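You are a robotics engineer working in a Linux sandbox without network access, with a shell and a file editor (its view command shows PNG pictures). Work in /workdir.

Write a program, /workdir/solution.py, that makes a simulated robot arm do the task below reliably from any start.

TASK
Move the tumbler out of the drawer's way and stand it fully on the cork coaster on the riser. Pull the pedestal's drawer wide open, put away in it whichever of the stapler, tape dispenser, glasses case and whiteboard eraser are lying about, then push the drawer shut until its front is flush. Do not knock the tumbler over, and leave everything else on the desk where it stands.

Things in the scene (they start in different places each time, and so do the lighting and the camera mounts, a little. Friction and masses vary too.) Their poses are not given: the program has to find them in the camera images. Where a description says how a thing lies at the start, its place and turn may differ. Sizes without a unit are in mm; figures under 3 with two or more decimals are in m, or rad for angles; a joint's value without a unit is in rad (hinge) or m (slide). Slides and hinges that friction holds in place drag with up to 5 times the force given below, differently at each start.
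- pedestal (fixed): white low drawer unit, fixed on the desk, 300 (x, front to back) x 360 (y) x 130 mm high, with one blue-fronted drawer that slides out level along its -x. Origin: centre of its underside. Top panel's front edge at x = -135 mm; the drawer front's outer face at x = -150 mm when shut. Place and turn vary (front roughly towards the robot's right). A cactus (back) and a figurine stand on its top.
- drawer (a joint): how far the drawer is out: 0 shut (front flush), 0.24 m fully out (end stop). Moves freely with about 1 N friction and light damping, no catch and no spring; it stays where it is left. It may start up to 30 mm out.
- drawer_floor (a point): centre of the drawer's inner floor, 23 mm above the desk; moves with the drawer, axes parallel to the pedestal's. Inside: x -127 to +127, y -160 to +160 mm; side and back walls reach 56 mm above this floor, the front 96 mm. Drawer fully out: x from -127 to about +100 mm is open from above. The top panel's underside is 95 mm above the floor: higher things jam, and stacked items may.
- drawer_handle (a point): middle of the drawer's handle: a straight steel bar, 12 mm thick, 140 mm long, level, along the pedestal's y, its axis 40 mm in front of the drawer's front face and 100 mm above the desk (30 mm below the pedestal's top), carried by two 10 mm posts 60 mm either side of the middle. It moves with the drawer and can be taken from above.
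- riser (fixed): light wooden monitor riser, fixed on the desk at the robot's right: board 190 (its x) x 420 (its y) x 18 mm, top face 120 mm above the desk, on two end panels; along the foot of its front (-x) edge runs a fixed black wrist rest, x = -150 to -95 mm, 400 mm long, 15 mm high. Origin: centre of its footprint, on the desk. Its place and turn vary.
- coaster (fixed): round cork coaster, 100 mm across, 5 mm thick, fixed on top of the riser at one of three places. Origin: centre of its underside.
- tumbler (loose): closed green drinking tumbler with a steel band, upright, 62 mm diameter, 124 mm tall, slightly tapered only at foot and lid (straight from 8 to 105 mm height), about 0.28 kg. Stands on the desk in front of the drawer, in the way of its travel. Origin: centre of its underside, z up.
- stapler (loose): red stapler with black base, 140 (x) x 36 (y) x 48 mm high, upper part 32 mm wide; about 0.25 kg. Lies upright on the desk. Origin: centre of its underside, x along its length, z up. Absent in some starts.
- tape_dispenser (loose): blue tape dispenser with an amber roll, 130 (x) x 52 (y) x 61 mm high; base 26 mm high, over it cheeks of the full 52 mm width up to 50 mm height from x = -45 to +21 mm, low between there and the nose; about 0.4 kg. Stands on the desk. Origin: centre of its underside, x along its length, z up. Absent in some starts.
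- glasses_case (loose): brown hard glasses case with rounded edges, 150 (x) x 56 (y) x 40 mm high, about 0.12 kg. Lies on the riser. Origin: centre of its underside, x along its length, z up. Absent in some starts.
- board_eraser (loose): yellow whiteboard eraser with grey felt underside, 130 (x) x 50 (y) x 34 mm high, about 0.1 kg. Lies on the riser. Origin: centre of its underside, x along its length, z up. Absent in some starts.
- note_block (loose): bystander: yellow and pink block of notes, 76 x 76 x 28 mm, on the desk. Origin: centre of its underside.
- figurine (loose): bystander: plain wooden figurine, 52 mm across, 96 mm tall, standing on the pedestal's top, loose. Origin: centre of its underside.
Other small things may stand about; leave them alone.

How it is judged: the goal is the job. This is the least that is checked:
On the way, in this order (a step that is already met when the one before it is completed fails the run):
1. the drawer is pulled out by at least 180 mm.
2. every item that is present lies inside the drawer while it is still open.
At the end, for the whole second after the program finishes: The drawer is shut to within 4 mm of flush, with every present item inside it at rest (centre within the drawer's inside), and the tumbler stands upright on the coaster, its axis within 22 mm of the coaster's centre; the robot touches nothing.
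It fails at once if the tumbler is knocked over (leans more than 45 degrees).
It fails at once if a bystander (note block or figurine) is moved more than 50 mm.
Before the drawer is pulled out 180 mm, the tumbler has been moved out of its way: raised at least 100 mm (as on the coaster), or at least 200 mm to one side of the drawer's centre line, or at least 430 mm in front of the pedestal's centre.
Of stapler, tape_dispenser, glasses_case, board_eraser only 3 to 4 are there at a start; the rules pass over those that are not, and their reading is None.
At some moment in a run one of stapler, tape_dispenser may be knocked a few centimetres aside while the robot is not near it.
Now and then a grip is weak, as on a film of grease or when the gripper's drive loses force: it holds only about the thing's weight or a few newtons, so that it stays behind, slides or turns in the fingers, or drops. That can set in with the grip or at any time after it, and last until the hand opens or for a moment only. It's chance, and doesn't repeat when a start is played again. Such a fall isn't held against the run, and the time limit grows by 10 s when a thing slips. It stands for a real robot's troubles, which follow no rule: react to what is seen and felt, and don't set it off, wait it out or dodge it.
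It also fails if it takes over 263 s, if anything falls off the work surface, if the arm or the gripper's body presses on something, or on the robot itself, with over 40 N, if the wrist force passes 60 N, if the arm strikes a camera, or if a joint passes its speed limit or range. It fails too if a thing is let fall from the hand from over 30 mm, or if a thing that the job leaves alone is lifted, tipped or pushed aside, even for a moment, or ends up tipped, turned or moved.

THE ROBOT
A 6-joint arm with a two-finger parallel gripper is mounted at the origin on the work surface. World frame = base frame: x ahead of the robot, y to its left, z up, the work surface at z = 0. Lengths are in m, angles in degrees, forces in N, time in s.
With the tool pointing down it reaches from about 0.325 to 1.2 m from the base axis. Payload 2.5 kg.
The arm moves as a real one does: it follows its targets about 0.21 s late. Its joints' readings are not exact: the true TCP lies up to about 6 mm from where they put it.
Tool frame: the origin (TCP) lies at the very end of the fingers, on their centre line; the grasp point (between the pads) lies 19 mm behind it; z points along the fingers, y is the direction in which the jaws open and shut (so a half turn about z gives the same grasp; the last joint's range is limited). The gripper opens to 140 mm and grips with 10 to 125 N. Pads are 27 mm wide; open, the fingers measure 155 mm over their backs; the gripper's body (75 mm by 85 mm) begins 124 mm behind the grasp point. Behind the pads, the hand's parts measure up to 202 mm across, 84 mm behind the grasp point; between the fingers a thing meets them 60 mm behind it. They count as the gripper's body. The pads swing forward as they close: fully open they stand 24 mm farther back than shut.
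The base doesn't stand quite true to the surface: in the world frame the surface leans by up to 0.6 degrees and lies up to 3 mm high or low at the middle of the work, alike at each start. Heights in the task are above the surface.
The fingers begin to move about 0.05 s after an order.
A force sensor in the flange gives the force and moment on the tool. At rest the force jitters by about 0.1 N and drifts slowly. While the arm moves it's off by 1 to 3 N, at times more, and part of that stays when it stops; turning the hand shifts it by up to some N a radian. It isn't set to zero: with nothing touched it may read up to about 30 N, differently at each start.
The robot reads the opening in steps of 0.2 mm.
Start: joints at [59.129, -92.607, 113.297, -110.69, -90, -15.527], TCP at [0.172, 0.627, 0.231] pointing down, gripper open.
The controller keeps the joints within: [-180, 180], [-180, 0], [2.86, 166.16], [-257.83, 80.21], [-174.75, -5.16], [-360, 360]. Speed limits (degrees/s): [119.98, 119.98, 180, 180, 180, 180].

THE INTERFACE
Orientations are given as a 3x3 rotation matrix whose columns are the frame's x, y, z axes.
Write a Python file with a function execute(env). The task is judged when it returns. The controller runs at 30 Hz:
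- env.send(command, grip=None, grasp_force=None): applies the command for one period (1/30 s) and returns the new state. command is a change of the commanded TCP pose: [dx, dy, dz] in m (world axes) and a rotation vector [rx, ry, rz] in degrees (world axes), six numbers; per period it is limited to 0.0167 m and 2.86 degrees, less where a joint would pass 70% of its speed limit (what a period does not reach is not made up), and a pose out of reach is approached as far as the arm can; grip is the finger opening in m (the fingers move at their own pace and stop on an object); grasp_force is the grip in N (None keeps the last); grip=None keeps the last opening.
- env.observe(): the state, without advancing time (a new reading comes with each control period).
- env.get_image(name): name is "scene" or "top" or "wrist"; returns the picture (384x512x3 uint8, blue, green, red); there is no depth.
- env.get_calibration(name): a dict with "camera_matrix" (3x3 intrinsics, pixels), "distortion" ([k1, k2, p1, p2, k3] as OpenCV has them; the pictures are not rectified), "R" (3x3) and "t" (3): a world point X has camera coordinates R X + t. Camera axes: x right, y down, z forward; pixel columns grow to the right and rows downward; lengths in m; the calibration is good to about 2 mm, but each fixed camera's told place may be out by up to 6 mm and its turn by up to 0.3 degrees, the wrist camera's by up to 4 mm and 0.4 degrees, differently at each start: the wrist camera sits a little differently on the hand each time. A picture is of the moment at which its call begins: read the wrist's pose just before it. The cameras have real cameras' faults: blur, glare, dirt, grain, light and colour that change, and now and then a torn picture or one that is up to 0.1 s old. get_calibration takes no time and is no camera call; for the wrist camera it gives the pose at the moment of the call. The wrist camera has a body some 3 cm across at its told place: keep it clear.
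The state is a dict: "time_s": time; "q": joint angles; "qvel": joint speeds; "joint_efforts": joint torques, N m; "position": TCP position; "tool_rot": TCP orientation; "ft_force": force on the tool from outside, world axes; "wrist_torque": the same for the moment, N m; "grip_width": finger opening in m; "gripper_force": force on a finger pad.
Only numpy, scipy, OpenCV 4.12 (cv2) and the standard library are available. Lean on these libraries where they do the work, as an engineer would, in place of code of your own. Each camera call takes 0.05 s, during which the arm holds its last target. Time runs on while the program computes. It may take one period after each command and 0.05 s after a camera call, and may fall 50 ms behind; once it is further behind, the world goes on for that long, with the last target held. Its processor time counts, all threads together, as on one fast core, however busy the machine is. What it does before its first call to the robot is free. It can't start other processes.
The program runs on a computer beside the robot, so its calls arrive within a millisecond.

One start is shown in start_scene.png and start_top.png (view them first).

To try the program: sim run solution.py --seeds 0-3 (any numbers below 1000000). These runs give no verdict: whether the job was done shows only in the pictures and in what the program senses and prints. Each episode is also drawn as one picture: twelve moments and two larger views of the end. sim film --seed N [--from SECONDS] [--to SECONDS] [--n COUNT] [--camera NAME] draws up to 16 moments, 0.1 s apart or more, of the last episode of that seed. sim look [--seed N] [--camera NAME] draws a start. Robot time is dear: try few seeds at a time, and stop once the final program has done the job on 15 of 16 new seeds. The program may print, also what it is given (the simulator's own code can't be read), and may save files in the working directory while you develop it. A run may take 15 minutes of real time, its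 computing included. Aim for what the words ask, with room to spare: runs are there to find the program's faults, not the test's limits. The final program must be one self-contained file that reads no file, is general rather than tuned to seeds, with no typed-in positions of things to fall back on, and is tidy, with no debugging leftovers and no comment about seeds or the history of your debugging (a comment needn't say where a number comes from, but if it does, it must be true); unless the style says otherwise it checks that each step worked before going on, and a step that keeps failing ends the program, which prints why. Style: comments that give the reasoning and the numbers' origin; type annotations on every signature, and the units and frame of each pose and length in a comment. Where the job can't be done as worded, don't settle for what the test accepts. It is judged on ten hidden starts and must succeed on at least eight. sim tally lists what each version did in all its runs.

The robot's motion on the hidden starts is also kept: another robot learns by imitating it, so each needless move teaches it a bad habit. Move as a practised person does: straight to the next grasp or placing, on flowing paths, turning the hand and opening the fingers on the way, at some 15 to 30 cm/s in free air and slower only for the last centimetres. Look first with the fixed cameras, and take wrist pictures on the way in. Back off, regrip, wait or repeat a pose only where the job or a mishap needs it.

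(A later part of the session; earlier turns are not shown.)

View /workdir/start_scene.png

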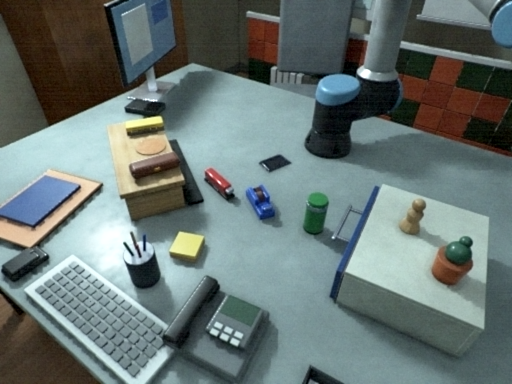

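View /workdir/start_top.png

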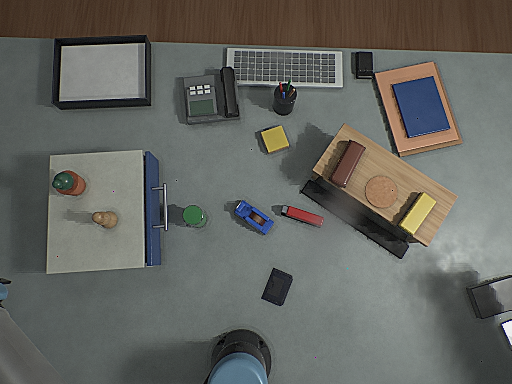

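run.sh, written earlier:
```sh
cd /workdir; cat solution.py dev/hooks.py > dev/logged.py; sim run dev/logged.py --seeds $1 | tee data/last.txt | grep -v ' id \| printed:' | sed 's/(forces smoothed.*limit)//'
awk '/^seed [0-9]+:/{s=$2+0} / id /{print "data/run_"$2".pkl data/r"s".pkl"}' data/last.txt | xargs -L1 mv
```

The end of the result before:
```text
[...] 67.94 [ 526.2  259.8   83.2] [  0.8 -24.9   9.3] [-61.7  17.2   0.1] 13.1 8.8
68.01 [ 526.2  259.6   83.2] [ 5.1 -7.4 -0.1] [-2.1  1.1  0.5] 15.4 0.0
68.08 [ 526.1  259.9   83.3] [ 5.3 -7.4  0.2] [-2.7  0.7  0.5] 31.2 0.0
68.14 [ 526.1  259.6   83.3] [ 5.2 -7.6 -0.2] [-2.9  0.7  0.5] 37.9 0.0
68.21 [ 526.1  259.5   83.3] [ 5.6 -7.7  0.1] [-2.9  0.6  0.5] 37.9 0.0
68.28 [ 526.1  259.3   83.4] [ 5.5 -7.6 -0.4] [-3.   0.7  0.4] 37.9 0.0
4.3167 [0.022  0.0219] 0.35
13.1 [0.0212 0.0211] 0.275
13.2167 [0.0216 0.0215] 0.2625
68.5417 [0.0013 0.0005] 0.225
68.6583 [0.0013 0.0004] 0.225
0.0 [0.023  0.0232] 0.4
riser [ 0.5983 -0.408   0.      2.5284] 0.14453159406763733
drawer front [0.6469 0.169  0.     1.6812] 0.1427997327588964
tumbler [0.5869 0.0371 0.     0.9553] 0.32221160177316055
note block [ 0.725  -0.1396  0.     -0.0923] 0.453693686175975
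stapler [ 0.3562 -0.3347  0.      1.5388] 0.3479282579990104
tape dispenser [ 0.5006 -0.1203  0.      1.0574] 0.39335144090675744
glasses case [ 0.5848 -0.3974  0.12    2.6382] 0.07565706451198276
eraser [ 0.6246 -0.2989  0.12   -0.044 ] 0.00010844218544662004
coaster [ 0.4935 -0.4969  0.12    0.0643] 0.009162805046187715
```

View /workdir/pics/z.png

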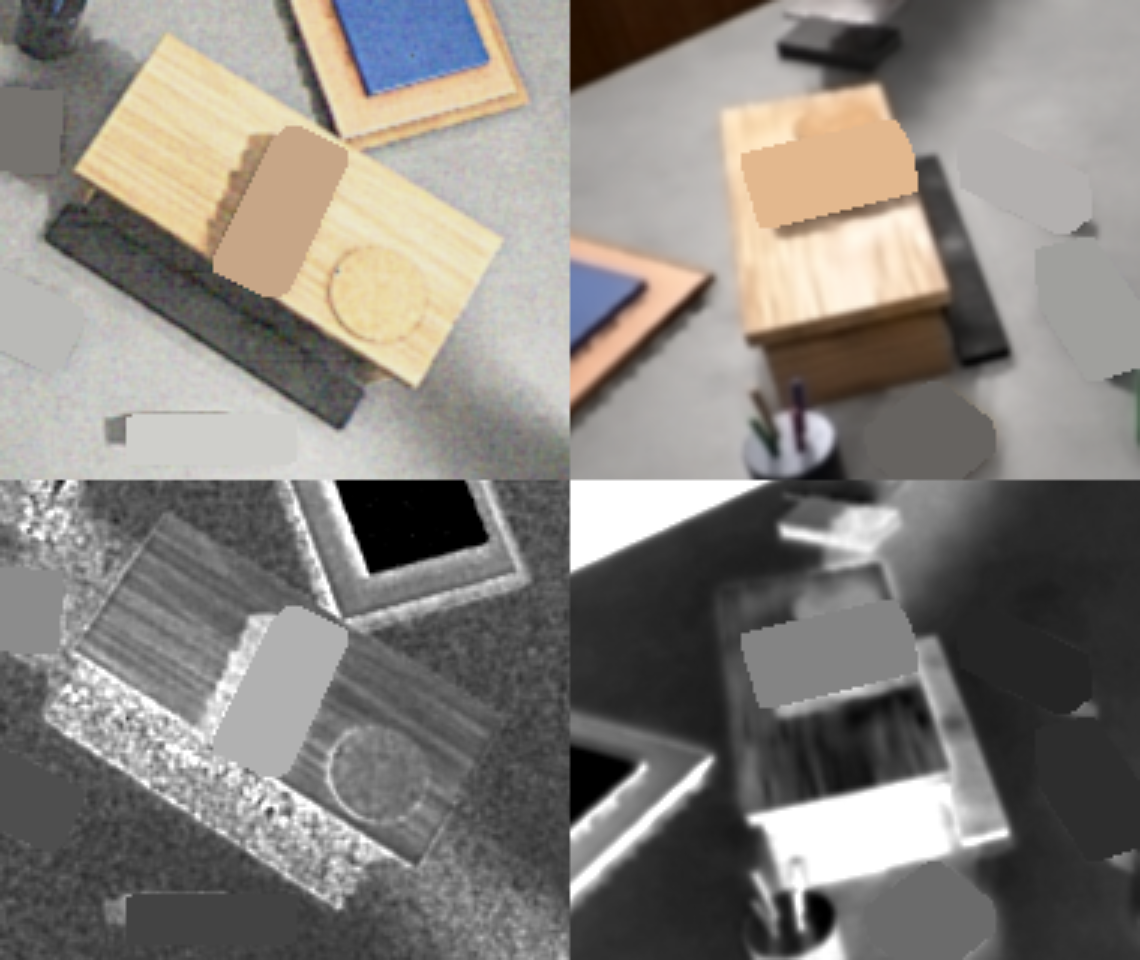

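```bash
cd /workdir; PYTHONPATH=dev python3 - <<'E'
from ed import Ed
with Ed() as r:
    r.between("    def erase(","    def score(","")
    r("import copy\n","")
    r('"""Keep outline fits off the pixels','"""Keep searches and fits off the pixels')
    r('''PANEL = Kind("pedestal", (0.285, 0.360, 0.130), WHITE, box(0.285, 0.360, 0.118, 0.130), (-1.0, 1.0))''',
      '''# Of the pedestal only the top panel's front edge is fitted.
PANEL = Kind("pedestal", (0.285, 0.360, 0.130), WHITE, box(0.080, 0.280, 0.118, 0.130) - (0.1025, 0, 0))''')
    r("        # Each camera's told","        # Each camera's told")
    r('''def search(views: Sequence[View], kind: Kind, centre: Array, radius: float,
           allowed: Callable[[Array], Array] | None = None) -> tuple[Array, float]:''','''def search(view: View, kind: Kind, centre: Array, radius: float, allowed: Region | None) -> Array:''')
    r.between('    """Rough world pose of the patch',"    cell, rim",'''    """Rough world pose of the patch that looks most like `kind`.

    Looks within `radius` of the world point `centre`, in the `allowed` region, for a
    thing standing at that point's height. A patch is rated by the weakest of its four
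    sides, so longer or wider things of the same colour score nothing.
    """
''')
    r("    scores = [np.clip(view.score(kind.colour), *kind.limits) / len(views) for view in views]","    score = view.score(kind) * view.usable")
    r('''        plan = sum(cv2.warpPerspective(score, view.projection @ plane, (steps.size + 2 * edge,) * 2,
                                       flags=cv2.INTER_LINEAR | cv2.WARP_INVERSE_MAP)
                   for view, score in zip(views, scores))''','''        plan = cv2.warpPerspective(score, view.projection @ plane, (steps.size + 2 * edge,) * 2,
                                   flags=cv2.INTER_LINEAR | cv2.WARP_INVERSE_MAP)''')
    r('''        _, contrast, _, (i, j) = cv2.minMaxLoc(window(cv2.blur(plan, (nx, ny))) - around,
                                               cv2.warpAffine(mask.astype(np.uint8), spin, mask.shape))
        if contrast > best[1]:
            best = (shifted(frame, steps[i], steps[j]), contrast)
    return best''','''        _, rating, _, (i, j) = cv2.minMaxLoc(window(cv2.blur(plan, (nx, ny))) - around,
                                             cv2.warpAffine(mask.astype(np.uint8), spin, mask.shape))
        if rating > best[1]:
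            best = (shifted(frame, steps[i], steps[j]), rating)
    return best[0]''')
    r.between("    def score(","def sample(",'''    def score(self, kind: Kind) -> Array:
        """How much more each pixel has of a kind's colour than the desk, which fills most of the picture."""
        score = cv2.transform(self.log, np.array([kind.colour], np.float32))
        return np.clip(score - np.median(score[::8, ::8]), *kind.limits)


''')
    r("sample(np.clip(view.score(thing.kind.colour), *thing.kind.limits), lines)","sample(view.score(thing.kind), lines)")
    r("Array = np.ndarray\n","Array = np.ndarray\nRegion = Callable[[Array], Array]  # says which of some world points (n x 3) lie in it\n")
    r.between("def locate(","# ---------------------------------------------------------------- clearances",'''def judge(views: Sequence[View], thing: Thing) -> tuple[Thing, float]:
    """Fit a candidate in the views that show it; returns it and how clearly the best two do."""
    # Each camera's told pose is a little out, so each rates its own fit.
    fits = [fit([view], thing) for view in views]
    ratings = [share * contrast(view, Thing(thing.kind, pose)) for view, (pose, share) in zip(views, fits)]
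    showing = [view for view, rating in zip(views, ratings) if rating > 0.3 * max(ratings)]
    return Thing(thing.kind, fit(showing or views, thing)[0]), float(np.mean(sorted(ratings)[-2:]))


def locate(views: Sequence[View], kind: Kind, centre: Array, radius: float,
           allowed: Region | None = None) -> tuple[Thing, float]:
    """The best candidate (see `search`) and how clearly it shows (see `judge`).

    Every view proposes one, so that one camera makes up for glare or the arm in another.
    """
    finds = [(Thing(kind, np.append(centre[:3], 0.0)), 0.0)]
    for view in views:
        rough = Thing(kind, search(view, kind, centre, radius, allowed))
        thing, rating = judge(views, Thing(kind, fit([view], rough, 0.02)[0]))
        if not allowed or allowed(thing.pose[None, :3])[0]:
            finds.append((thing, rating))
    return max(finds, key=lambda find: find[1])


def rim_votes(view: View, kind: Kind, centres: Array) -> Array:
    """For each world point, how much of a disc's rim shows about it (-1 to 1).

    Every stretch of rim has one vote however strong its edge, so a faint but whole
    circle beats the shadows beside it.
    """
    rim = kind.hull[1::2]
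    score = cv2.GaussianBlur(view.score(kind), (0, 0), 0.7)
    inner, outer = (view.project((centres[:, None] + rim * (k, k, 1)).reshape(-1, 3)).reshape(len(centres), -1, 2)
                    for k in (0.9, 1.14))
    votes = np.tanh((sample(score, inner) - sample(score, outer)) / 0.04)
    return np.mean(votes * sample(view.usable, inner) * sample(view.usable, outer), axis=1)


''')
    r.between("        self.top_view = copy","        board =",'''        for view in views:
            view.hide(corners(solid(self.notes)))  # in warm light its pink half looks like the stapler
''')
    r.between("        self.clutter = self.map","    @staticmethod",'''        self.coaster = self.find_coaster(views, board)
        self.top_view = views[0]
        self.clutter = self.map_clutter(self.top_view)

''')
    r("             allowed: Callable[[Array], Array] | None = None) -> Thing:","             allowed: Region | None = None) -> Thing:")
    r.between("    def room_for_coaster","    def drawer_out",'''    def find_coaster(self, views: Sequence[View], board: Array) -> Thing:
        """Find the coaster on the riser's board (world pose of its top); cork is much like wood."""
        for view, item in product(views, self.items):
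            view.hide(to_world(item.pose, item.kind.hull))
        xs, ys = (np.arange(-s, s, 0.004) for s in np.subtract(RISER.size[:2], COASTER.size[0]) / 2)
        centres = to_world(board, list(product(xs, ys, [0.0])))
        votes = sum(rim_votes(view, COASTER, centres) for view in views)
        if votes.max() < 0.4:
            raise Mishap("the coaster is not to be seen")
        return Thing(COASTER, np.append(centres[np.argmax(votes)], 0.0))

''')
    r('''4 mm over `place`, more than heights are out by."""
        return shifted(place, *(0.0, 0.0, 0.004)''','''7 mm over `place`, as much as heights are out by."""
        return shifted(place, *(0.0, 0.0, 0.007)''')
    r("z=-0.013), CREEP","z=-0.02), CREEP")
    r.between("        robot.release(max(robot.width, HANDLE","        finds = [locate(views, thing",'''        robot.release(thing.kind.size[1] + 2 * RELEASE_GAP)
        robot.move(at_height(robot.goal, max(robot.goal[2], 0.28)), FAST)
        robot.run(lambda: robot.position[2] > 0.24)
        robot.opening = 0.12
        robot.run()
        views = [robot.wrist_view(), *robot.fixed_views(3)]
        for view, other in product(views, (desk.tumbler, desk.notes, desk.front, *desk.items, *desk.stored)):
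            if other is not thing:
                view.hide(to_world(other.pose, other.kind.hull))
''')
s=open('dev/hooks.py').read()
s=s.replace("s.log.append((c,grip,st)); return st","""s.log.append((c,grip,st))
        if grip==0 and len(s.log)>2 and s.log[-2][2]['gripper_force']>=10>st['gripper_force']: print(f"   [{st['time_s']:.1f}] WEAK",st['position']*1e3,round(st['gripper_force'],1),round(st['grip_width']*1e3,1))
        return st""")
open('dev/hooks.py','w').write(s)
t=open('dev/t2.py').read()
t=t.replace("solution.locate=loc","""solution.locate=loc
RV=solution.rim_votes;acc=[]
def rv(v,k,c):
    r=RV(v,k,c);acc.append(r)
    if len(acc)==2:
        s=sum(acc);acc.clear();out.append(f'votes {s.max():.2f}/{s[np.linalg.norm(c-c[s.argmax()],axis=1)>.02].max():.2f}')
    return r
solution.rim_votes=rv""")
open('dev/t2.py','w').write(t)
E
python3 dev/t2.py | cut -c1-150;  bash dev/run.sh 9,1,45
```

```text
0 rise 0.23 draw 0.18 tumb 0.24 note 0.53 stap 0.58 tape 0.52 glas 0.16 eras 0.18 votes 1.94/0.79 [-0.037  0.128] out 23 pull 0.232 0.232 clr 39/-19 1
1 rise 0.29 draw 0.29 tumb 0.27 note 0.47 stap 0.52 tape 0.41 glas 0.16 eras 0.19 votes 1.65/1.04 [-0.025  0.132] out 9 pull 0.232 0.223 clr 86/194 14
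2 rise 0.28 draw 0.19 tumb 0.27 note 0.58 stap 0.00 tape 0.00 glas 0.12 eras 0.14 votes 1.44/0.84 [-0.033 -0.124] out 17 pull 0.232 0.232 clr 75/133 3
3 rise 0.10 draw 0.27 tumb 0.30 note 0.59 stap 0.62 tape 0.43 glas 0.13 eras 0.14 votes 1.59/0.82 [-0.021 -0.124] out 2 pull 0.232 0.232 clr 40/-8 93/
4 rise 0.21 draw 0.24 tumb 0.30 note 0.56 stap 0.63 tape 0.51 glas 0.00 eras 0.15 votes 1.64/0.93 [-0.029 -0.124] out 17 pull 0.232 0.226 clr 73/206 2
5 rise 0.21 draw 0.18 tumb 0.30 note 0.44 stap 0.55 tape 0.34 glas 0.09 eras 0.12 votes 1.57/0.75 [-0.017  0.   ] out 1 pull 0.232 0.232 clr 64/24 93/
6 rise 0.27 draw 0.18 tumb 0.23 note 0.56 stap 0.00 tape 0.52 glas 0.18 eras 0.19 votes 1.60/0.65 [-0.025 -0.004] out 28 pull 0.232 0.232 clr 16/-12 2
7 rise 0.20 draw 0.24 tumb 0.32 note 0.54 stap 0.66 tape 0.50 glas 0.15 eras 0.19 votes 1.70/0.82 [-0.029  0.   ] out 9 pull 0.232 0.232 clr 102/205 7
8 rise 0.18 draw 0.36 tumb 0.30 note 0.52 stap 0.57 tape 0.00 glas 0.15 eras 0.18 votes 1.51/0.74 [-0.033  0.136] out 25 pull 0.232 0.232 clr 42/260 5
9 rise 0.14 draw 0.14 tumb 0.33 note 0.45 stap 0.35 tape 0.39 glas 0.08 eras 0.00 votes 1.04/0.64 [-0.037 -0.124] out 20 pull 0.232 0.202 park 0.03 cl
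10 rise 0.27 draw 0.17 tumb 0.27 note 0.51 stap 0.00 tape 0.46 glas 0.09 eras 0.17 votes 1.30/0.68 [-0.025 -0.128] out 14 pull 0.232 0.232 clr 51/202 
11 rise 0.19 draw 0.04 tumb 0.20 note 0.42 stap 0.47 tape 0.37 glas 0.00 eras 0.14 votes 1.61/0.90 [-0.033 -0.124] out 5 pull 0.232 0.232 clr 27/146 2
16 rise 0.27 draw 0.16 tumb 0.19 note 0.38 stap 0.49 tape 0.37 glas 0.11 eras 0.13 votes 1.27/0.85 [-0.033  0.156] out 18 pull 0.232 0.145 park 0.36 c
18 rise 0.21 draw 0.21 tumb 0.23 note 0.52 stap 0.47 tape 0.00 glas 0.08 eras 0.09 votes 1.59/0.77 [-0.025 -0.12 ] out 28 pull 0.232 0.232 clr 68/130 
22 rise 0.21 draw 0.20 tumb 0.29 note 0.53 stap 0.54 tape 0.44 glas 0.14 eras 0.18 votes 1.53/0.64 [-0.033  0.012] out 13 pull 0.232 0.193 park 0.27 c
25 rise 0.25 draw 0.15 tumb 0.16 note 0.45 stap 0.51 tape 0.33 glas 0.00 eras 0.10 votes 1.62/0.78 [-0.025 -0.124] out -0 pull 0.232 0.172 park 0.25 c
28 rise 0.26 draw 0.23 tumb 0.31 note 0.57 stap 0.00 tape 0.47 glas 0.12 eras 0.11 votes 1.81/0.70 [-0.033  0.132] out 1 pull 0.232 0.232 clr 68/219 4
31 rise 0.25 draw 0.21 tumb 0.24 note 0.58 stap 0.68 tape 0.39 glas 0.07 eras 0.12 votes 1.95/0.65 [-0.025  0.132] out 19 pull 0.232 0.211 clr 16/-32 
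32 rise 0.15 draw 0.19 tumb 0.29 note 0.55 stap 0.56 tape 0.00 glas 0.09 eras 0.16 votes 1.77/0.67 [-0.021  0.124] out 20 pull 0.232 0.232 clr 81/135 
34 rise 0.18 draw 0.17 tumb 0.31 note 0.43 stap 0.15 tape 0.58 glas 0.17 eras 0.18 votes 1.96/0.77 [-0.029  0.136] out 13 pull 0.232 0.232 clr 42/259 
35 rise 0.22 draw 0.14 tumb 0.23 note 0.51 stap 0.59 tape 0.43 glas 0.00 eras 0.14 votes 1.72/0.97 [-0.033 -0.124] out 2 pull 0.232 0.184 park 0.26 cl
37 rise 0.12 draw 0.12 tumb 0.23 note 0.46 stap 0.65 tape 0.47 glas 0.18 eras 0.14 votes 1.61/0.67 [-0.029 -0.124] out 9 pull 0.232 0.211 clr 74/154 3
38 rise 0.23 draw 0.41 tumb 0.26 note 0.52 stap 0.48 tape 0.38 glas 0.09 eras 0.12 votes 1.42/0.63 [-0.029 -0.124] out 27 pull 0.232 0.232 clr 66/207 
39 rise 0.23 draw 0.22 tumb 0.20 note 0.24 stap 0.41 tape 0.46 glas 0.13 eras 0.13 votes 1.56/0.90 [-0.033 -0.124] out 16 pull 0.232 0.223 clr 51/210 
44 rise 0.22 draw 0.27 tumb 0.18 note 0.47 stap 0.53 tape 0.35 glas 0.10 eras 0.16 votes 1.55/0.90 [-0.021 -0.124] out 4 pull 0.232 0.232 clr 57/-4 86
45 rise 0.18 draw 0.14 tumb 0.34 note 0.57 stap 0.60 tape 0.46 glas 0.20 eras 0.13 votes 1.76/0.87 [-0.029 -0.004] out 14 pull 0.232 0.103 park 0.38 c
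seed 9: ran (52.28 s, 0.72 s of it while the program computed)
  peaks : {'wrist_N': 24.14, 'joint_speed': 0.41}
    [0.0] look over the desk
    To put away: stapler, tape dispenser, glasses case
    [1.0] stand the tumbler on the coaster
       [4.5] see tumbler  [-5.7 -1.1 20. ] 0.79 [-6.   0.8 11.5] 0.84 z 0.216
       [9.8] see coaster  [ 1.3 -6.  -0.1] 0.45 [ 0.5 -5.6  0.7] 0.39 z 0.238
       [11.2] contact [ 497.1 -493.5  180.3] [0.4 0.9 8.6] left 15 w 61.5
    [11.5] open the drawer
       [14.9] see drawer front  [-2.8 -3.7 -0.4] 0.53 [ 0.5 -4.1 -0.4] 0.49 z 0.209
          out 20.1 -> 19.5
       [18.9] see drawer front  [ 0.9 -2.   0.7] 0.36 [-0.4 -2.5  0.8] 0.38 z 0.100
          out 205.0 -> 207.4
    [18.9] put away the tape dispenser
       [20.5] see tape dispenser  [-5.7  1.1  2.9] 0.84 [-5.   3.7  3. ] 0.90 z 0.139
       [25.5] contact [743.5  97.4  45.3] [-6.  -0.1 15.6] left 32 w 51.3
    [25.8] put away the stapler
       [28.9] see stapler  [-4.9  4.   0.5] 0.96 [-9.   1.5  0.6] 0.90 [-5.4  4.2  0.6] 0.96 z 0.127
       [34.6] contact [655.5  91.   47.1] [-5.4  1.6 19. ] left 35 w 31.2
    [34.9] put away the glasses case
       [37.7] see glasses case  [-12.4  -5.1   2.9] 0.76 [-7.5  2.7  1.8] 0.78 [-7.6  2.2  2.2] 0.78 z 0.238
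       [42.7] contact [566.2  80.7  39.2] [-0.9 -1.9  5.5] left 35 w 55.3
    [42.9] shut the drawer
       [45.1] see drawer front  [-0.   3.  -0.7] 0.64 [-0.7  3.1 -0.5] 0.60 z 0.205
          out 207.4 -> 204.2
       [49.3] contact [648.4 142.5  83.4] [ 0.2 -8.2  0.3] left 14 w 13.1
       [50.2] see drawer front  [ 0.4 -0.9  0.2] 0.33 [ 0.3 -1.5  0.4] 0.35 z 0.100
          out 0.0 -> 1.6
    Done.
seed 1: ran (61.62 s, 0.88 s of it while the program computed)
  peaks : {'wrist_N': 39.38, 'joint_speed': 0.37}
    [0.0] look over the desk
    To put away: stapler, tape dispenser, glasses case, eraser
    [1.2] stand the tumbler on the coaster
       [4.2] see tumbler  [-5.2 -3.1 30. ] 0.95 [-5.9 -4.  26.3] 0.91 z 0.216
       [8.6] see coaster  [-3.9 -1.9  0.2] 0.49 [-3.8 -2.1 -1.3] 0.56 z 0.239
       [9.9] contact [ 667.9 -201.2  182.3] [-2.   2.2  9.7] left 19 w 61.0
    [10.2] open the drawer
       [13.1] see drawer front  [2.9 6.2 0.2] 0.38 [0.8 5.4 0.2] 0.40 z 0.209
          out 9.4 -> 6.1
       [17.5] see drawer front  [6.1 3.9 0.8] 0.29 [4.4 3.2 0.7] 0.30 [6.1 4.4 0.8] 0.30 [4.  3.7 0.6] 0.31 [6.1 4.8 0.6] 0.31 z 0.124
          out 214.0 -> 210.3
    [17.5] put away the tape dispenser
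       [19.4] see tape dispenser  [-3.6 -6.3  5.1] 0.85 [-2.8 -4.7  1.1] 0.86 z 0.145
       [24.6] contact [624.6 224.3  45.3] [-5.9 -0.3 20.2] left 32 w 51.3
    [24.9] put away the stapler
       [27.8] see stapler  [-11.2 -12.2   1.8] 0.88 [-6.6 -2.9  2.1] 0.97 [-6.7 -2.9  2.1] 1.00 z 0.127
       [33.3] contact [555.3 218.1  47.1] [-8.3 -1.1 22.7] left 35 w 31.2
    [33.5] put away the eraser
       [37.0] see eraser  [-3.4 -9.6  1.3] 1.00 [-3.9 -5.1  0.6] 1.00 [-4.1 -6.   0.4] 0.99 z 0.248
       [38.7] WEAK [ 607.6 -324.4  131.4] 4.3 49.8
       [43.1] contact [488.8 202.   41.1] [-1.6 -2.1  8.2] left 38 w 48.6
    [43.4] put away the glasses case
       [46.8] see glasses case  [ -0.8 -20.5   0.6] 0.49 [-2.3 -9.8 -0.3] 0.69 [-2.2 -9.6  0.3] 0.71 z 0.238
       [52.3] contact [411.  194.4  39.8] [-6.1 -2.1 20.6] left 36 w 55.1
    [52.5] shut the drawer
       [54.8] see drawer front  [ 5.   2.8 -0.3] 0.64 [6.2 2.8 0.3] 0.61 z 0.204
          out 210.3 -> 208.5
       [58.7] contact [509.2 260.4  83.4] [  0.9 -10.1   2.9] left 23 w 13.1
       [59.5] see drawer front  [ 3.9 -0.2  0.8] 0.39 [ 3.8 -0.4  0.9] 0.38 z 0.100
          out 0.0 -> 1.1
    Done.
seed 45: stopped at 45.65 s: the force at the wrist passed 60 N (45.65 s, 1.33 s of it while the program computed)
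  peaks : {'wrist_N': 60.78, 'joint_speed': 0.51}
    [0.0] look over the desk
    To put away: stapler, tape dispenser, glasses case, eraser
    [1.1] stand the tumbler on the coaster
       [4.5] see tumbler  [-8.2  2.4 -7.9] 0.66 [-7.6  0.4 89.4] 0.74 z 0.216
       [9.1] see coaster  [-0.8  1.5 -0.7] 0.56 [-1.3  4.3 -2.4] 0.55 z 0.240
       [10.4] contact [ 598.3 -349.6  183. ] [ 0.8 -0.6  5.4] left 21 w 61.3
    [10.6] move the tape dispenser aside
       [13.5] see tape dispenser  [-7.2  5.8  0.2] 0.78 [-7.1  4.2 -0.1] 0.84 z 0.147
       [18.6] contact [ 274.9 -270.7   15.7] [-2.8  4.5 16.2] left 18 w 51.3
    [18.8] open the drawer
       [21.4] see drawer front  [ 2.5  5.9 -1.3] 0.66 [ 0.3  6.3 -1.5] 0.51 z 0.197
          out 14.3 -> 11.5
       [25.5] see drawer front  [-1.2 -0.6  0.5] 0.42 [-0.7 -0.8  0.8] 0.45 z 0.100
          out 232.0 -> 232.7
    [25.5] put away the stapler
       [27.0] see stapler  [-3.4  6.1 -0. ] 1.00 [-4.3  4.6  0.8] 0.96 z 0.135
       [32.2] contact [613.1  86.3  46. ] [-9.2  0.8 19.5] left 33 w 31.2
    [32.4] put away the tape dispenser
       [35.3] see tape dispenser  [-8.7 -5.9 -1.3] 0.89 [-0.3 -1.2 -1.1] 0.71 [-2.2 -2.  -1.1] 0.69 z 0.127
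       [37.1] WEAK [ 272.6 -272.3   26.5] 9.9 51.6
    While trying to put away the tape dispenser: it slipped out of the fingers.
    [(array([ 274.1, -274.4,    0. , 1513.5]), 0.3692057658837875), (array([ 272.7, -272.6,  120. ,    0. ]), 0.0), (array([ 272.7, -272.6,   23. ,    0. ]), 0.0)]
       [40.7] see tape dispenser  [-1.6  4.   1.5] 0.78 [-1.7  4.1  1.6] 0.75 z 0.146
       [45.6] contact [546.3  63.2  67.5] [-33.9   4.8  93. ] left 48 w 51.3
seed 1 drawn, picture: /workdir/pics/film_34_1.png
seed 9 drawn, picture: /workdir/pics/film_34_9.png
seed 45 drawn, picture: /workdir/pics/film_34_45.png
3 run
```

```bash
cd /workdir; python3 dev/lg.py 45 41.8 45.7 3; sim film --seed 45 --from 44.2 --to 45.6 --n 6 --camera wrist;  sim film --seed 9 --from 15 --to 20 --n 4
```

View /workdir/pics/film_34_9.png

```text
41.87 [ 272.4 -270.3   23.3] [-0.   0.4 -0.1] [ 1.  -0.4  0.9] 92.0 0.0
41.97 [ 272.4 -270.2   20.7] [ 0.3 -0.1 -0.7] [ 0.8 -0.6  1. ] 92.0 0.0
42.07 [ 272.4 -270.3   19.7] [ 0.1 -0.5 -0.2] [ 0.8 -0.6  1.2] 89.8 0.0
42.17 [ 272.4 -270.3   19.3] [ 0.9 -0.6  0. ] [ 0.9 -0.6  1. ] 65.5 0.0
42.27 [ 272.5 -270.5   19.3] [ 0.7  0.7  5. ] [ 3.4 -0.2  0.8] 51.1 21.2
42.37 [ 272.5 -270.5   19.2] [ 0.5  2.4  6.7] [ 8.1  1.3  0.8] 51.1 21.4
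42.47 [ 272.5 -270.5   19.3] [ 0.9 -0.2 -1.5] [-0.6 -0.8  0.7] 51.1 20.7
42.57 [ 272.3 -269.9   20.5] [-0.3  0.7 -4.3] [ 1.2 -0.2  0.7] 51.1 20.5
42.67 [ 272.2 -269.7   26.3] [-0.9  0.8 -4.7] [ 1.  -0.5  0.9] 51.1 20.5
42.77 [ 272.3 -269.9   38.6] [-1.1  1.1 -5.7] [ 0.9 -0.8  0.9] 51.1 20.5
42.87 [ 272.4 -270.4   56.6] [-0.5 -0.7 -3.8] [ 1.2 -0.5  1.1] 51.1 20.5
42.97 [ 272.6 -270.8   77.9] [-0.7  0.4 -4.3] [ 0.8 -1.1  0.9] 51.1 20.5
43.07 [ 272.7 -271.   100.7] [-0.6 -0.  -3.1] [ 0.8 -0.5  0.7] 51.1 20.5
43.17 [ 273.4 -270.4  123.3] [-1.9 -0.3 -3.9] [-0.3  0.1  0.9] 51.1 20.5
43.27 [ 276.3 -266.8  142.8] [-1.1 -1.2 -3.1] [-0.9  1.   0.8] 51.1 20.5
43.37 [ 283.5 -258.   156. ] [-1.  -0.7 -2.7] [-0.9  1.1  1. ] 51.1 20.5
43.47 [ 294.8 -244.2  162.9] [-0.8 -0.5 -3.3] [ 0.   0.5  1.1] 51.1 20.5
43.57 [ 308.6 -227.3  165.8] [-2.3 -0.7 -3.8] [ 0.6 -0.5  1.3] 51.1 20.5
43.67 [ 323.7 -209.1  167. ] [ 0.3 -0.9 -4.2] [ 1.  -0.5  1.2] 51.1 20.5
43.77 [ 339.1 -190.2  167.4] [-0.1 -0.5 -3. ] [ 1.1 -0.3  1.2] 51.1 20.5
43.87 [ 354.8 -171.2  167.6] [-0.8  0.6 -3.7] [ 1.2 -0.6  1.1] 51.1 20.5
43.97 [ 370.4 -152.1  167.7] [-0.5 -0.9 -3.1] [ 1.3 -0.5  1.4] 51.1 20.5
44.07 [ 386.1 -132.9  167.8] [-0.5  0.4 -4.3] [ 1.1 -0.8  1.2] 51.1 20.5
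44.17 [ 401.9 -113.8  167.8] [-0.8  0.5 -3.7] [ 1.1 -0.6  1.1] 51.1 20.5
44.27 [417.6 -94.6 167.9] [-1.3 -0.3 -4. ] [ 1.2 -0.6  1.1] 51.1 20.5
44.37 [433.3 -75.4 167.9] [-0.4 -0.6 -4.7] [ 1.2 -0.7  1.2] 51.1 20.5
44.47 [449.1 -56.2 168. ] [-0.7  0.9 -3.6] [ 1.4 -0.6  1.5] 51.1 20.5
44.57 [464.8 -36.9 168. ] [-0.7  0.3 -3.9] [ 1.3 -0.5  1.4] 51.1 20.5
44.67 [480.6 -17.7 168. ] [-0.   0.7 -3.5] [ 1.3 -0.5  1. ] 51.1 20.5
44.77 [ 496.4    1.5  168.1] [-0.8  0.1 -3.5] [ 1.6 -0.6  1.3] 51.1 20.5
44.87 [ 511.9   20.4  167.7] [ 0.2  1.8 -4.1] [ 2.  -1.2  1.3] 51.1 20.5
44.97 [ 525.9   37.5  164.6] [ 0.4  1.4 -2.7] [ 3.  -2.   1.3] 51.1 20.5
45.07 [ 536.3   50.1  155.6] [-0.   1.4 -1.9] [ 3.7 -2.3  1.3] 51.1 20.5
45.17 [ 542.1   57.5  139.5] [ 0.   1.8 -3.2] [ 2.8 -1.8  1.3] 51.1 20.5
45.27 [ 544.6   60.9  120.3] [-0.8 -0.  -4.1] [ 2.2 -1.1  1.5] 51.1 20.5
45.37 [ 545.4   62.4  102.4] [ 0.2  0.6 -4. ] [ 1.6 -0.8  1.2] 51.1 20.5
45.47 [ 545.7   63.    87.4] [ 0.1  0.2 -4. ] [ 1.5 -0.3  1.3] 51.1 20.5
45.57 [ 545.8   63.2   74.6] [-0.3  0.9 -4.7] [ 1.4 -0.5  1.4] 51.1 20.5
picture: /workdir/pics/part_1_45.png
picture: /workdir/pics/part_2_9.png
```

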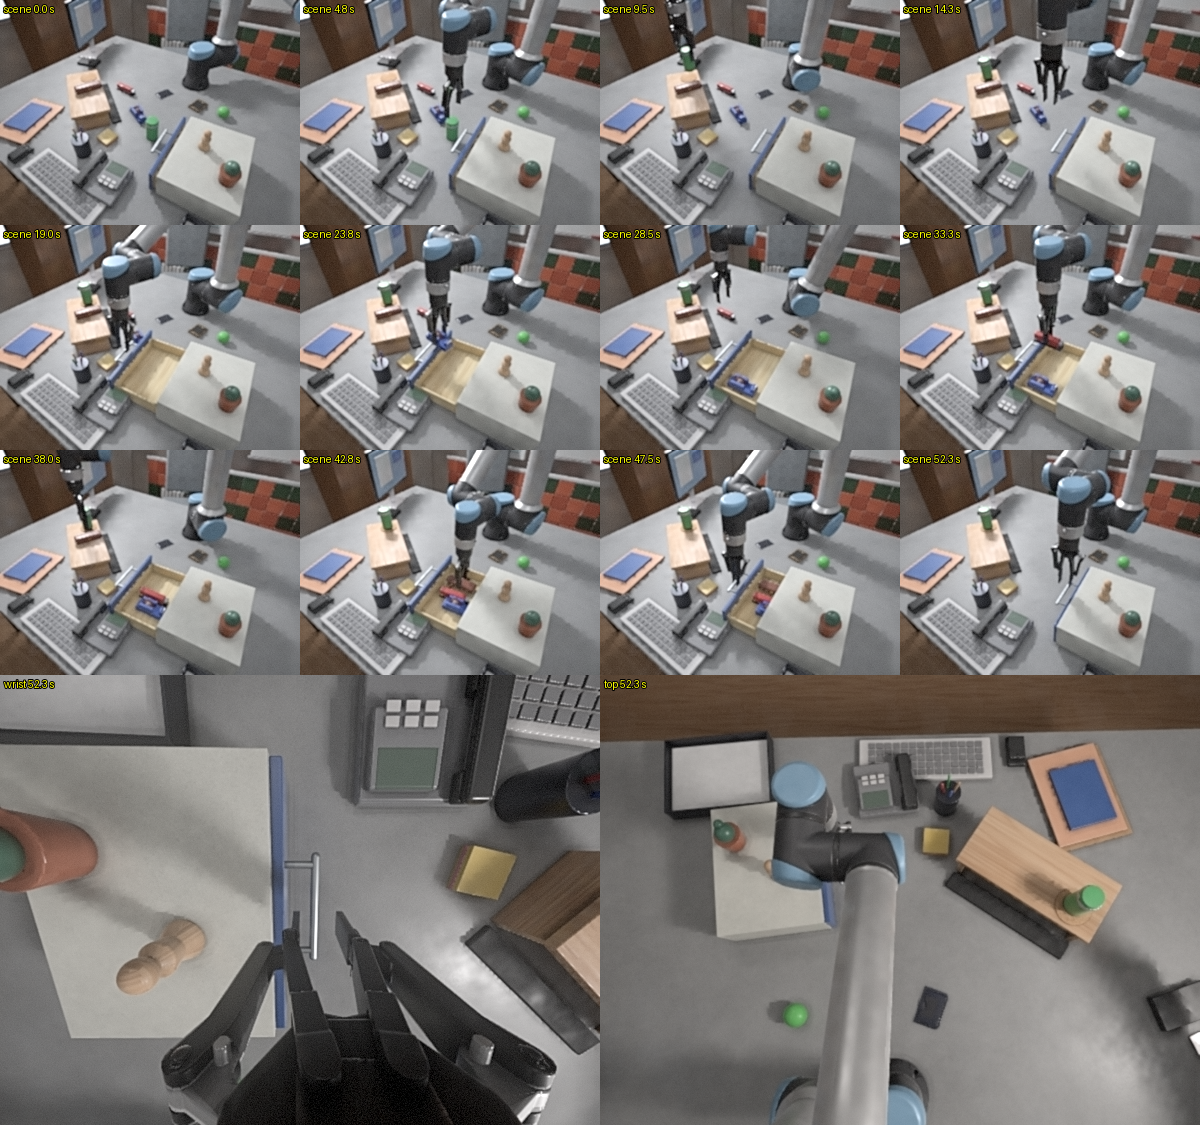

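View /workdir/pics/part_1_45.png

View /workdir/pics/part_2_9.png

```bash
cd /workdir; python3 dev/lg.py 9 16.4 18.4 3; python3 dev/lg.py 1 38.5 40.2 2; python3 dev/lg.py 45 36.9 37.6
```

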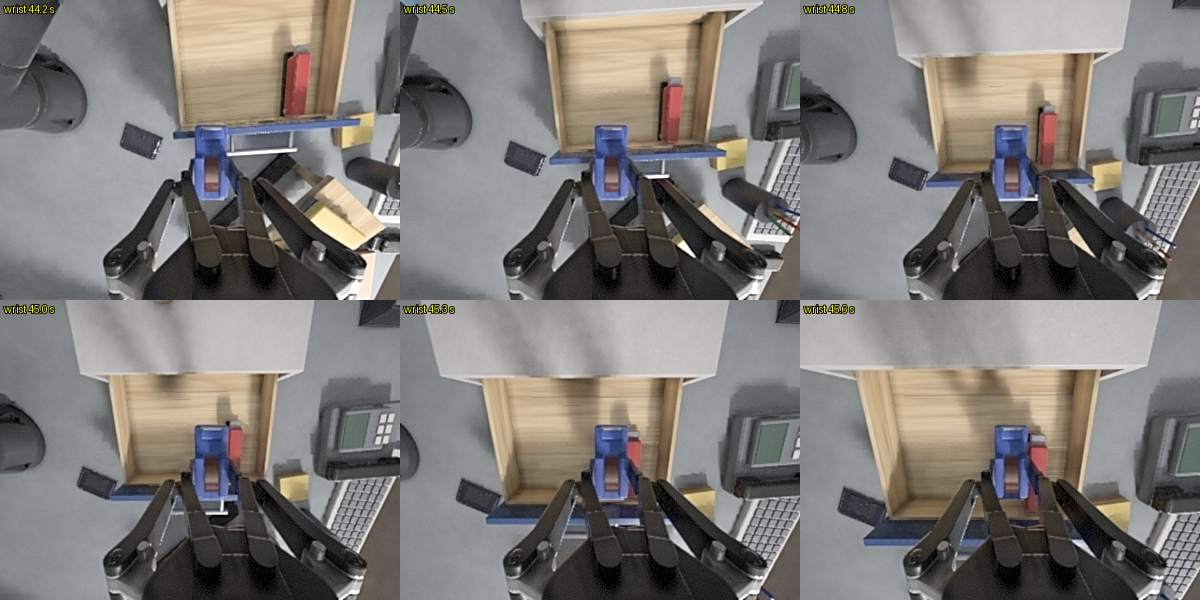

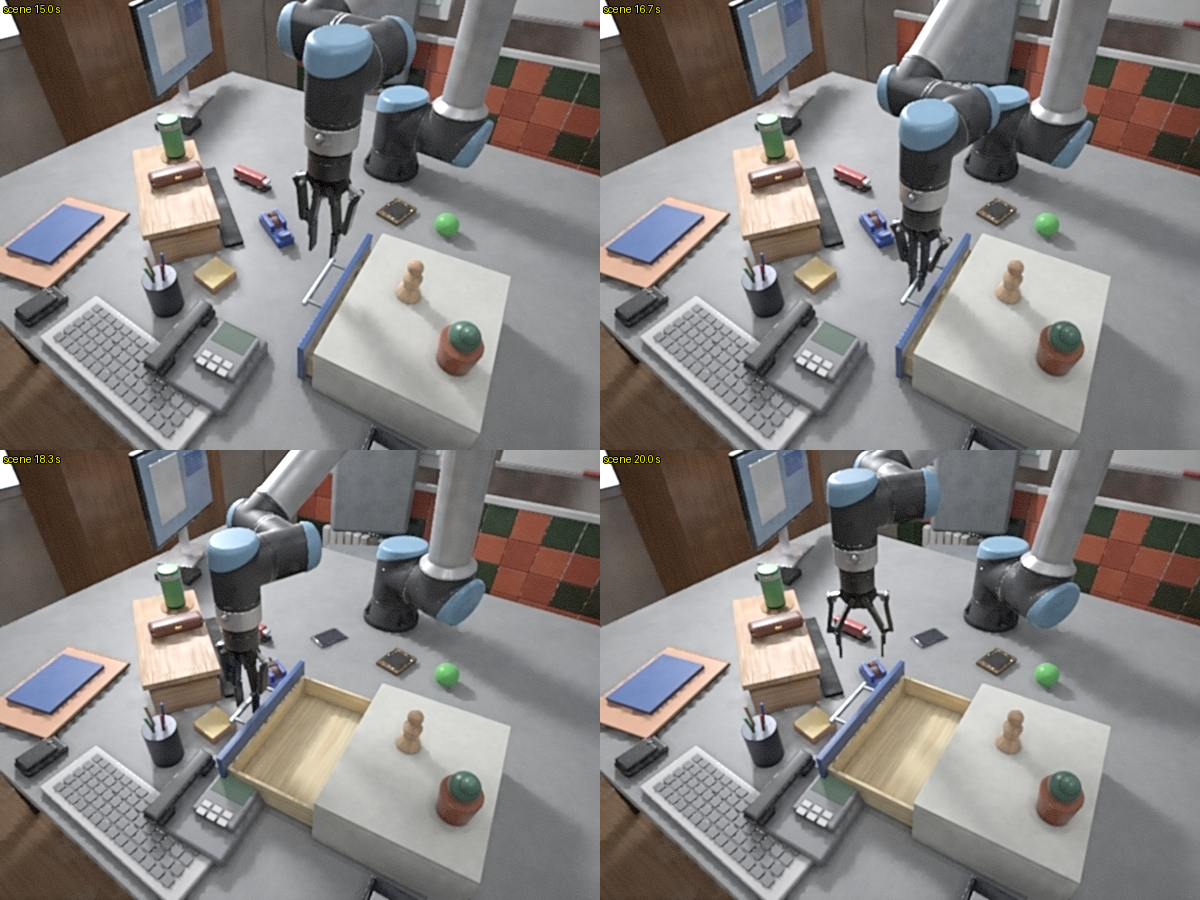

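```text
16.40 [ 650.6  119.8   83.2] [-3.2 -2.3 -0.1] [-1.6 -0.2  2.1] 13.1 0.0
16.50 [ 650.6  119.7   83.1] [-3.2 -2.  -0.3] [-1.5 -0.2  2. ] 12.9 0.0
16.60 [ 650.7  119.2   83. ] [-3.5  0.5  0.3] [ 7.2  1.7  1.9] 12.9 1.2
16.70 [ 651.   116.2   83. ] [-3.3  1.5  0. ] [ 8.8  2.2  1.9] 12.9 1.4
16.80 [ 651.8  108.7   83. ] [-4.   1.5  0.4] [ 9.3  3.4  1.9] 12.9 1.5
16.90 [ 653.2   96.9   82.9] [-4.6  1.1 -0.7] [ 8.5  5.7  1.8] 12.9 1.5
17.00 [ 654.8   82.2   82.8] [-6.   0.6 -2.2] [ 7.6  7.3  1.9] 12.9 1.4
17.10 [ 656.6   66.4   82.7] [-4.9  0.6 -2.6] [ 7.2  8.   1.8] 12.9 1.4
17.20 [ 658.4   50.    82.6] [-5.7  1.2 -2.5] [ 7.3  6.6  1.8] 12.9 1.4
17.30 [ 660.4   33.3   82.6] [-4.2 -0.4 -2.8] [ 7.3  5.8  1.7] 12.9 1.4
17.40 [ 662.3   16.6   82.6] [-4.   1.1 -2.5] [ 7.3  5.6  1.6] 12.9 1.4
17.50 [664.2  -0.1  82.6] [-4.3 -0.1 -2.8] [ 7.5  5.1  2. ] 12.9 1.4
17.60 [666.2 -16.8  82.6] [-4.6  0.2 -2.4] [ 7.1  4.9  1.7] 12.9 1.4
17.70 [668.  -32.9  82.6] [-3.8 -0.1 -2.4] [ 6.   4.2  1.6] 12.9 1.3
17.80 [669.6 -46.6  82.7] [-4.  -0.1 -2.7] [ 4.3  2.8  1.7] 12.9 1.1
17.90 [670.7 -55.9  82.7] [-3.9 -0.8 -2.2] [ 3.9  1.1  1.8] 12.9 1.0
18.00 [671.2 -60.8  82.8] [-2.5 -0.3 -1.7] [ 4.6  0.2  1.9] 12.9 1.0
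18.10 [671.4 -62.9  82.8] [-3.1  0.1 -2.5] [ 5.1 -0.7  1.7] 12.9 1.0
18.20 [671.5 -63.8  82.8] [-3.2 -1.8 -0.6] [-1.8  0.2  1.9] 15.4 0.0
18.30 [671.7 -64.3  83. ] [-2.9 -1.9 -0.4] [-1.8 -0.3  1.9] 37.2 0.0
18.40 [671.7 -64.4  83. ] [-2.7 -2.  -0.5] [-1.7 -0.1  2. ] 37.9 0.0
38.50 [ 607.8 -324.6  131.4] [ 2.4  5.5  3.9] [-0.2 -3.   1.6] 49.1 21.3
38.57 [ 607.8 -324.6  131.3] [ 1.4  5.9  4.3] [ 1.8  1.4  1.7] 49.1 21.2
38.63 [ 607.8 -324.6  131.3] [ 2.9  6.8  1.6] [ 0.8 -2.1  1.6] 49.1 20.9
38.70 [ 607.7 -324.5  131.4] [ 2.2  6.3  0.1] [ 0.9 -1.6  1.6] 49.4 15.2
38.77 [ 607.5 -324.3  131.8] [ 2.1  6.4  0.1] [ 0.3 -1.   1.5] 49.8 2.3
38.83 [ 607.4 -324.3  134. ] [ 2.4  6.  -2. ] [ 0.9 -2.4  1.8] 48.6 27.7
38.90 [ 607.4 -324.2  138.4] [ 1.7  6.6 -2.8] [ 0.8 -1.4  1.6] 48.6 27.5
38.97 [ 607.4 -324.2  145.9] [ 1.7  6.7 -2. ] [ 0.8 -1.5  1.5] 48.6 27.5
39.03 [ 607.5 -324.3  156.4] [ 1.3  8.  -1.8] [ 0.9 -1.5  1.6] 48.6 27.5
39.10 [ 607.6 -324.4  169.1] [ 1.7  7.7 -0.7] [ 0.9 -1.4  1.5] 48.6 27.5
39.17 [ 607.8 -324.6  183.3] [ 1.6  6.6 -1.9] [ 0.7 -1.6  1.6] 48.6 27.5
39.23 [ 607.9 -324.7  198.4] [ 1.4  7.7 -1.1] [ 0.8 -1.5  1.6] 48.6 27.5
39.30 [ 608.  -324.8  214. ] [ 1.1  6.9 -0.8] [ 0.6 -1.4  1.6] 48.6 27.5
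39.37 [ 608.1 -324.6  229.7] [ 1.8  7.3 -0.3] [ 0.6 -1.4  1.5] 48.6 27.5
39.43 [ 607.9 -323.9  245. ] [ 1.9  6.4 -0.6] [-0.4 -1.6  1.6] 48.6 27.5
39.50 [ 607.4 -321.5  258.7] [ 1.8  5.5 -0.2] [-0.9 -1.8  1.5] 48.6 27.5
39.57 [ 606.3 -316.6  270. ] [ 2.4  5.6 -0.1] [-1.2 -1.8  1.4] 48.6 27.5
39.63 [ 604.4 -308.4  278.2] [ 2.4  4.1  0.5] [-1.2 -1.6  1.7] 48.6 27.5
39.70 [ 602.  -297.4  283.5] [ 1.7  5.9  0.3] [-0.5 -1.5  1.5] 48.6 27.5
39.77 [ 598.9 -284.   286.5] [ 2.5  6.   0.4] [-0.1 -1.6  1.7] 48.6 27.5
39.83 [ 595.7 -269.5  288.2] [ 0.9  5.5 -0.2] [ 0.1 -1.4  1.8] 48.6 27.5
39.90 [ 592.3 -254.1  289.2] [ 1.5  5.1 -0.6] [ 0.6 -1.3  1.6] 48.6 27.5
39.97 [ 588.8 -238.3  289.6] [ 2.2  5.1 -1. ] [ 0.4 -1.4  1.5] 48.6 27.5
40.03 [ 585.2 -222.3  289.9] [ 3.5  3.9 -1.3] [ 0.6 -1.3  1.5] 48.6 27.5
40.10 [ 581.6 -206.2  290. ] [ 1.4  5.5 -0.9] [ 0.5 -1.3  1.4] 48.6 27.5
40.17 [ 578.  -190.1  290.1] [ 1.4  5.7 -0.6] [ 0.6 -1.2  1.5] 48.6 27.5
36.91 [ 272.8 -272.8   19.3] [-0.1 -0.  -1.2] [-1.4 -2.1  0.7] 51.3 20.4
36.94 [ 272.7 -272.6   19.5] [ 0.   0.  -1.4] [-0.4 -2.3  0.6] 51.3 14.0
36.98 [ 272.7 -272.5   19.9] [ 0.3  0.6 -1. ] [ 0.6 -3.3  0.9] 51.6 12.1
37.01 [ 272.7 -272.4   20.7] [-0.3  0.3 -1.2] [ 0.7 -3.7  1.1] 51.6 11.3
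37.04 [ 272.7 -272.4   22. ] [-0.  -0.  -1.7] [ 0.8 -3.8  1.1] 51.6 11.0
37.08 [ 272.7 -272.3   23.9] [ 0.3  0.1 -2.5] [ 0.7 -3.9  1. ] 51.6 10.5
37.11 [ 272.6 -272.3   26.5] [ 1.2  1.  -1.8] [ 0.8 -3.2  0.8] 51.6 9.9
37.14 [ 272.7 -272.4   29.9] [ 0.2  0.7 -2.6] [ 0.7 -3.6  0.9] 51.6 9.2
37.17 [ 272.7 -272.4   34. ] [-0.6  0.2 -1.5] [ 0.9 -2.5  1.1] 51.6 8.3
37.21 [ 272.7 -272.5   38.8] [-0.4  0.6 -1.9] [ 1.  -1.2  1. ] 51.6 7.3
37.24 [ 272.7 -272.7   44.3] [-0.4  0.4 -1.8] [ 0.8 -3.1  1.1] 51.1 3.9
37.27 [ 272.8 -272.8   50.4] [-0.9  1.  -0.7] [ 0.8 -0.8  1.2] 38.2 0.0
37.31 [ 272.8 -273.    56.9] [ 0.2  1.2 -2.6] [ 0.6 -1.   0.8] 24.8 0.0
37.34 [ 272.9 -273.2   63.6] [-0.6  0.2 -0.5] [ 0.7 -0.6  1. ] 20.3 0.0
37.38 [ 273.  -273.4   70. ] [ 0.   1.1  1.5] [ 0.5 -0.8  0.8] 28.0 0.0
37.41 [ 273.  -273.6   75.4] [ 0.2  0.9  1.4] [ 0.5 -0.9  0.8] 36.2 0.0
37.44 [ 273.1 -273.6   79.8] [-0.  -0.8  1. ] [ 0.7 -1.   1.4] 44.6 0.0
37.48 [ 273.  -273.5   83.2] [-0.4  0.5  1.1] [ 0.7 -1.   1. ] 52.8 0.0
37.51 [ 273.  -273.4   85.7] [-0.5  0.7  1.2] [ 0.9 -0.7  1.1] 61.3 0.0
37.54 [ 272.9 -273.3   87.5] [ 0.2  0.6  0.7] [ 0.7 -0.6  0.9] 65.5 0.0
37.58 [ 272.9 -273.1   88.9] [-0.1  0.6  0.2] [ 0.7 -0.7  0.8] 66.0 0.0
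```

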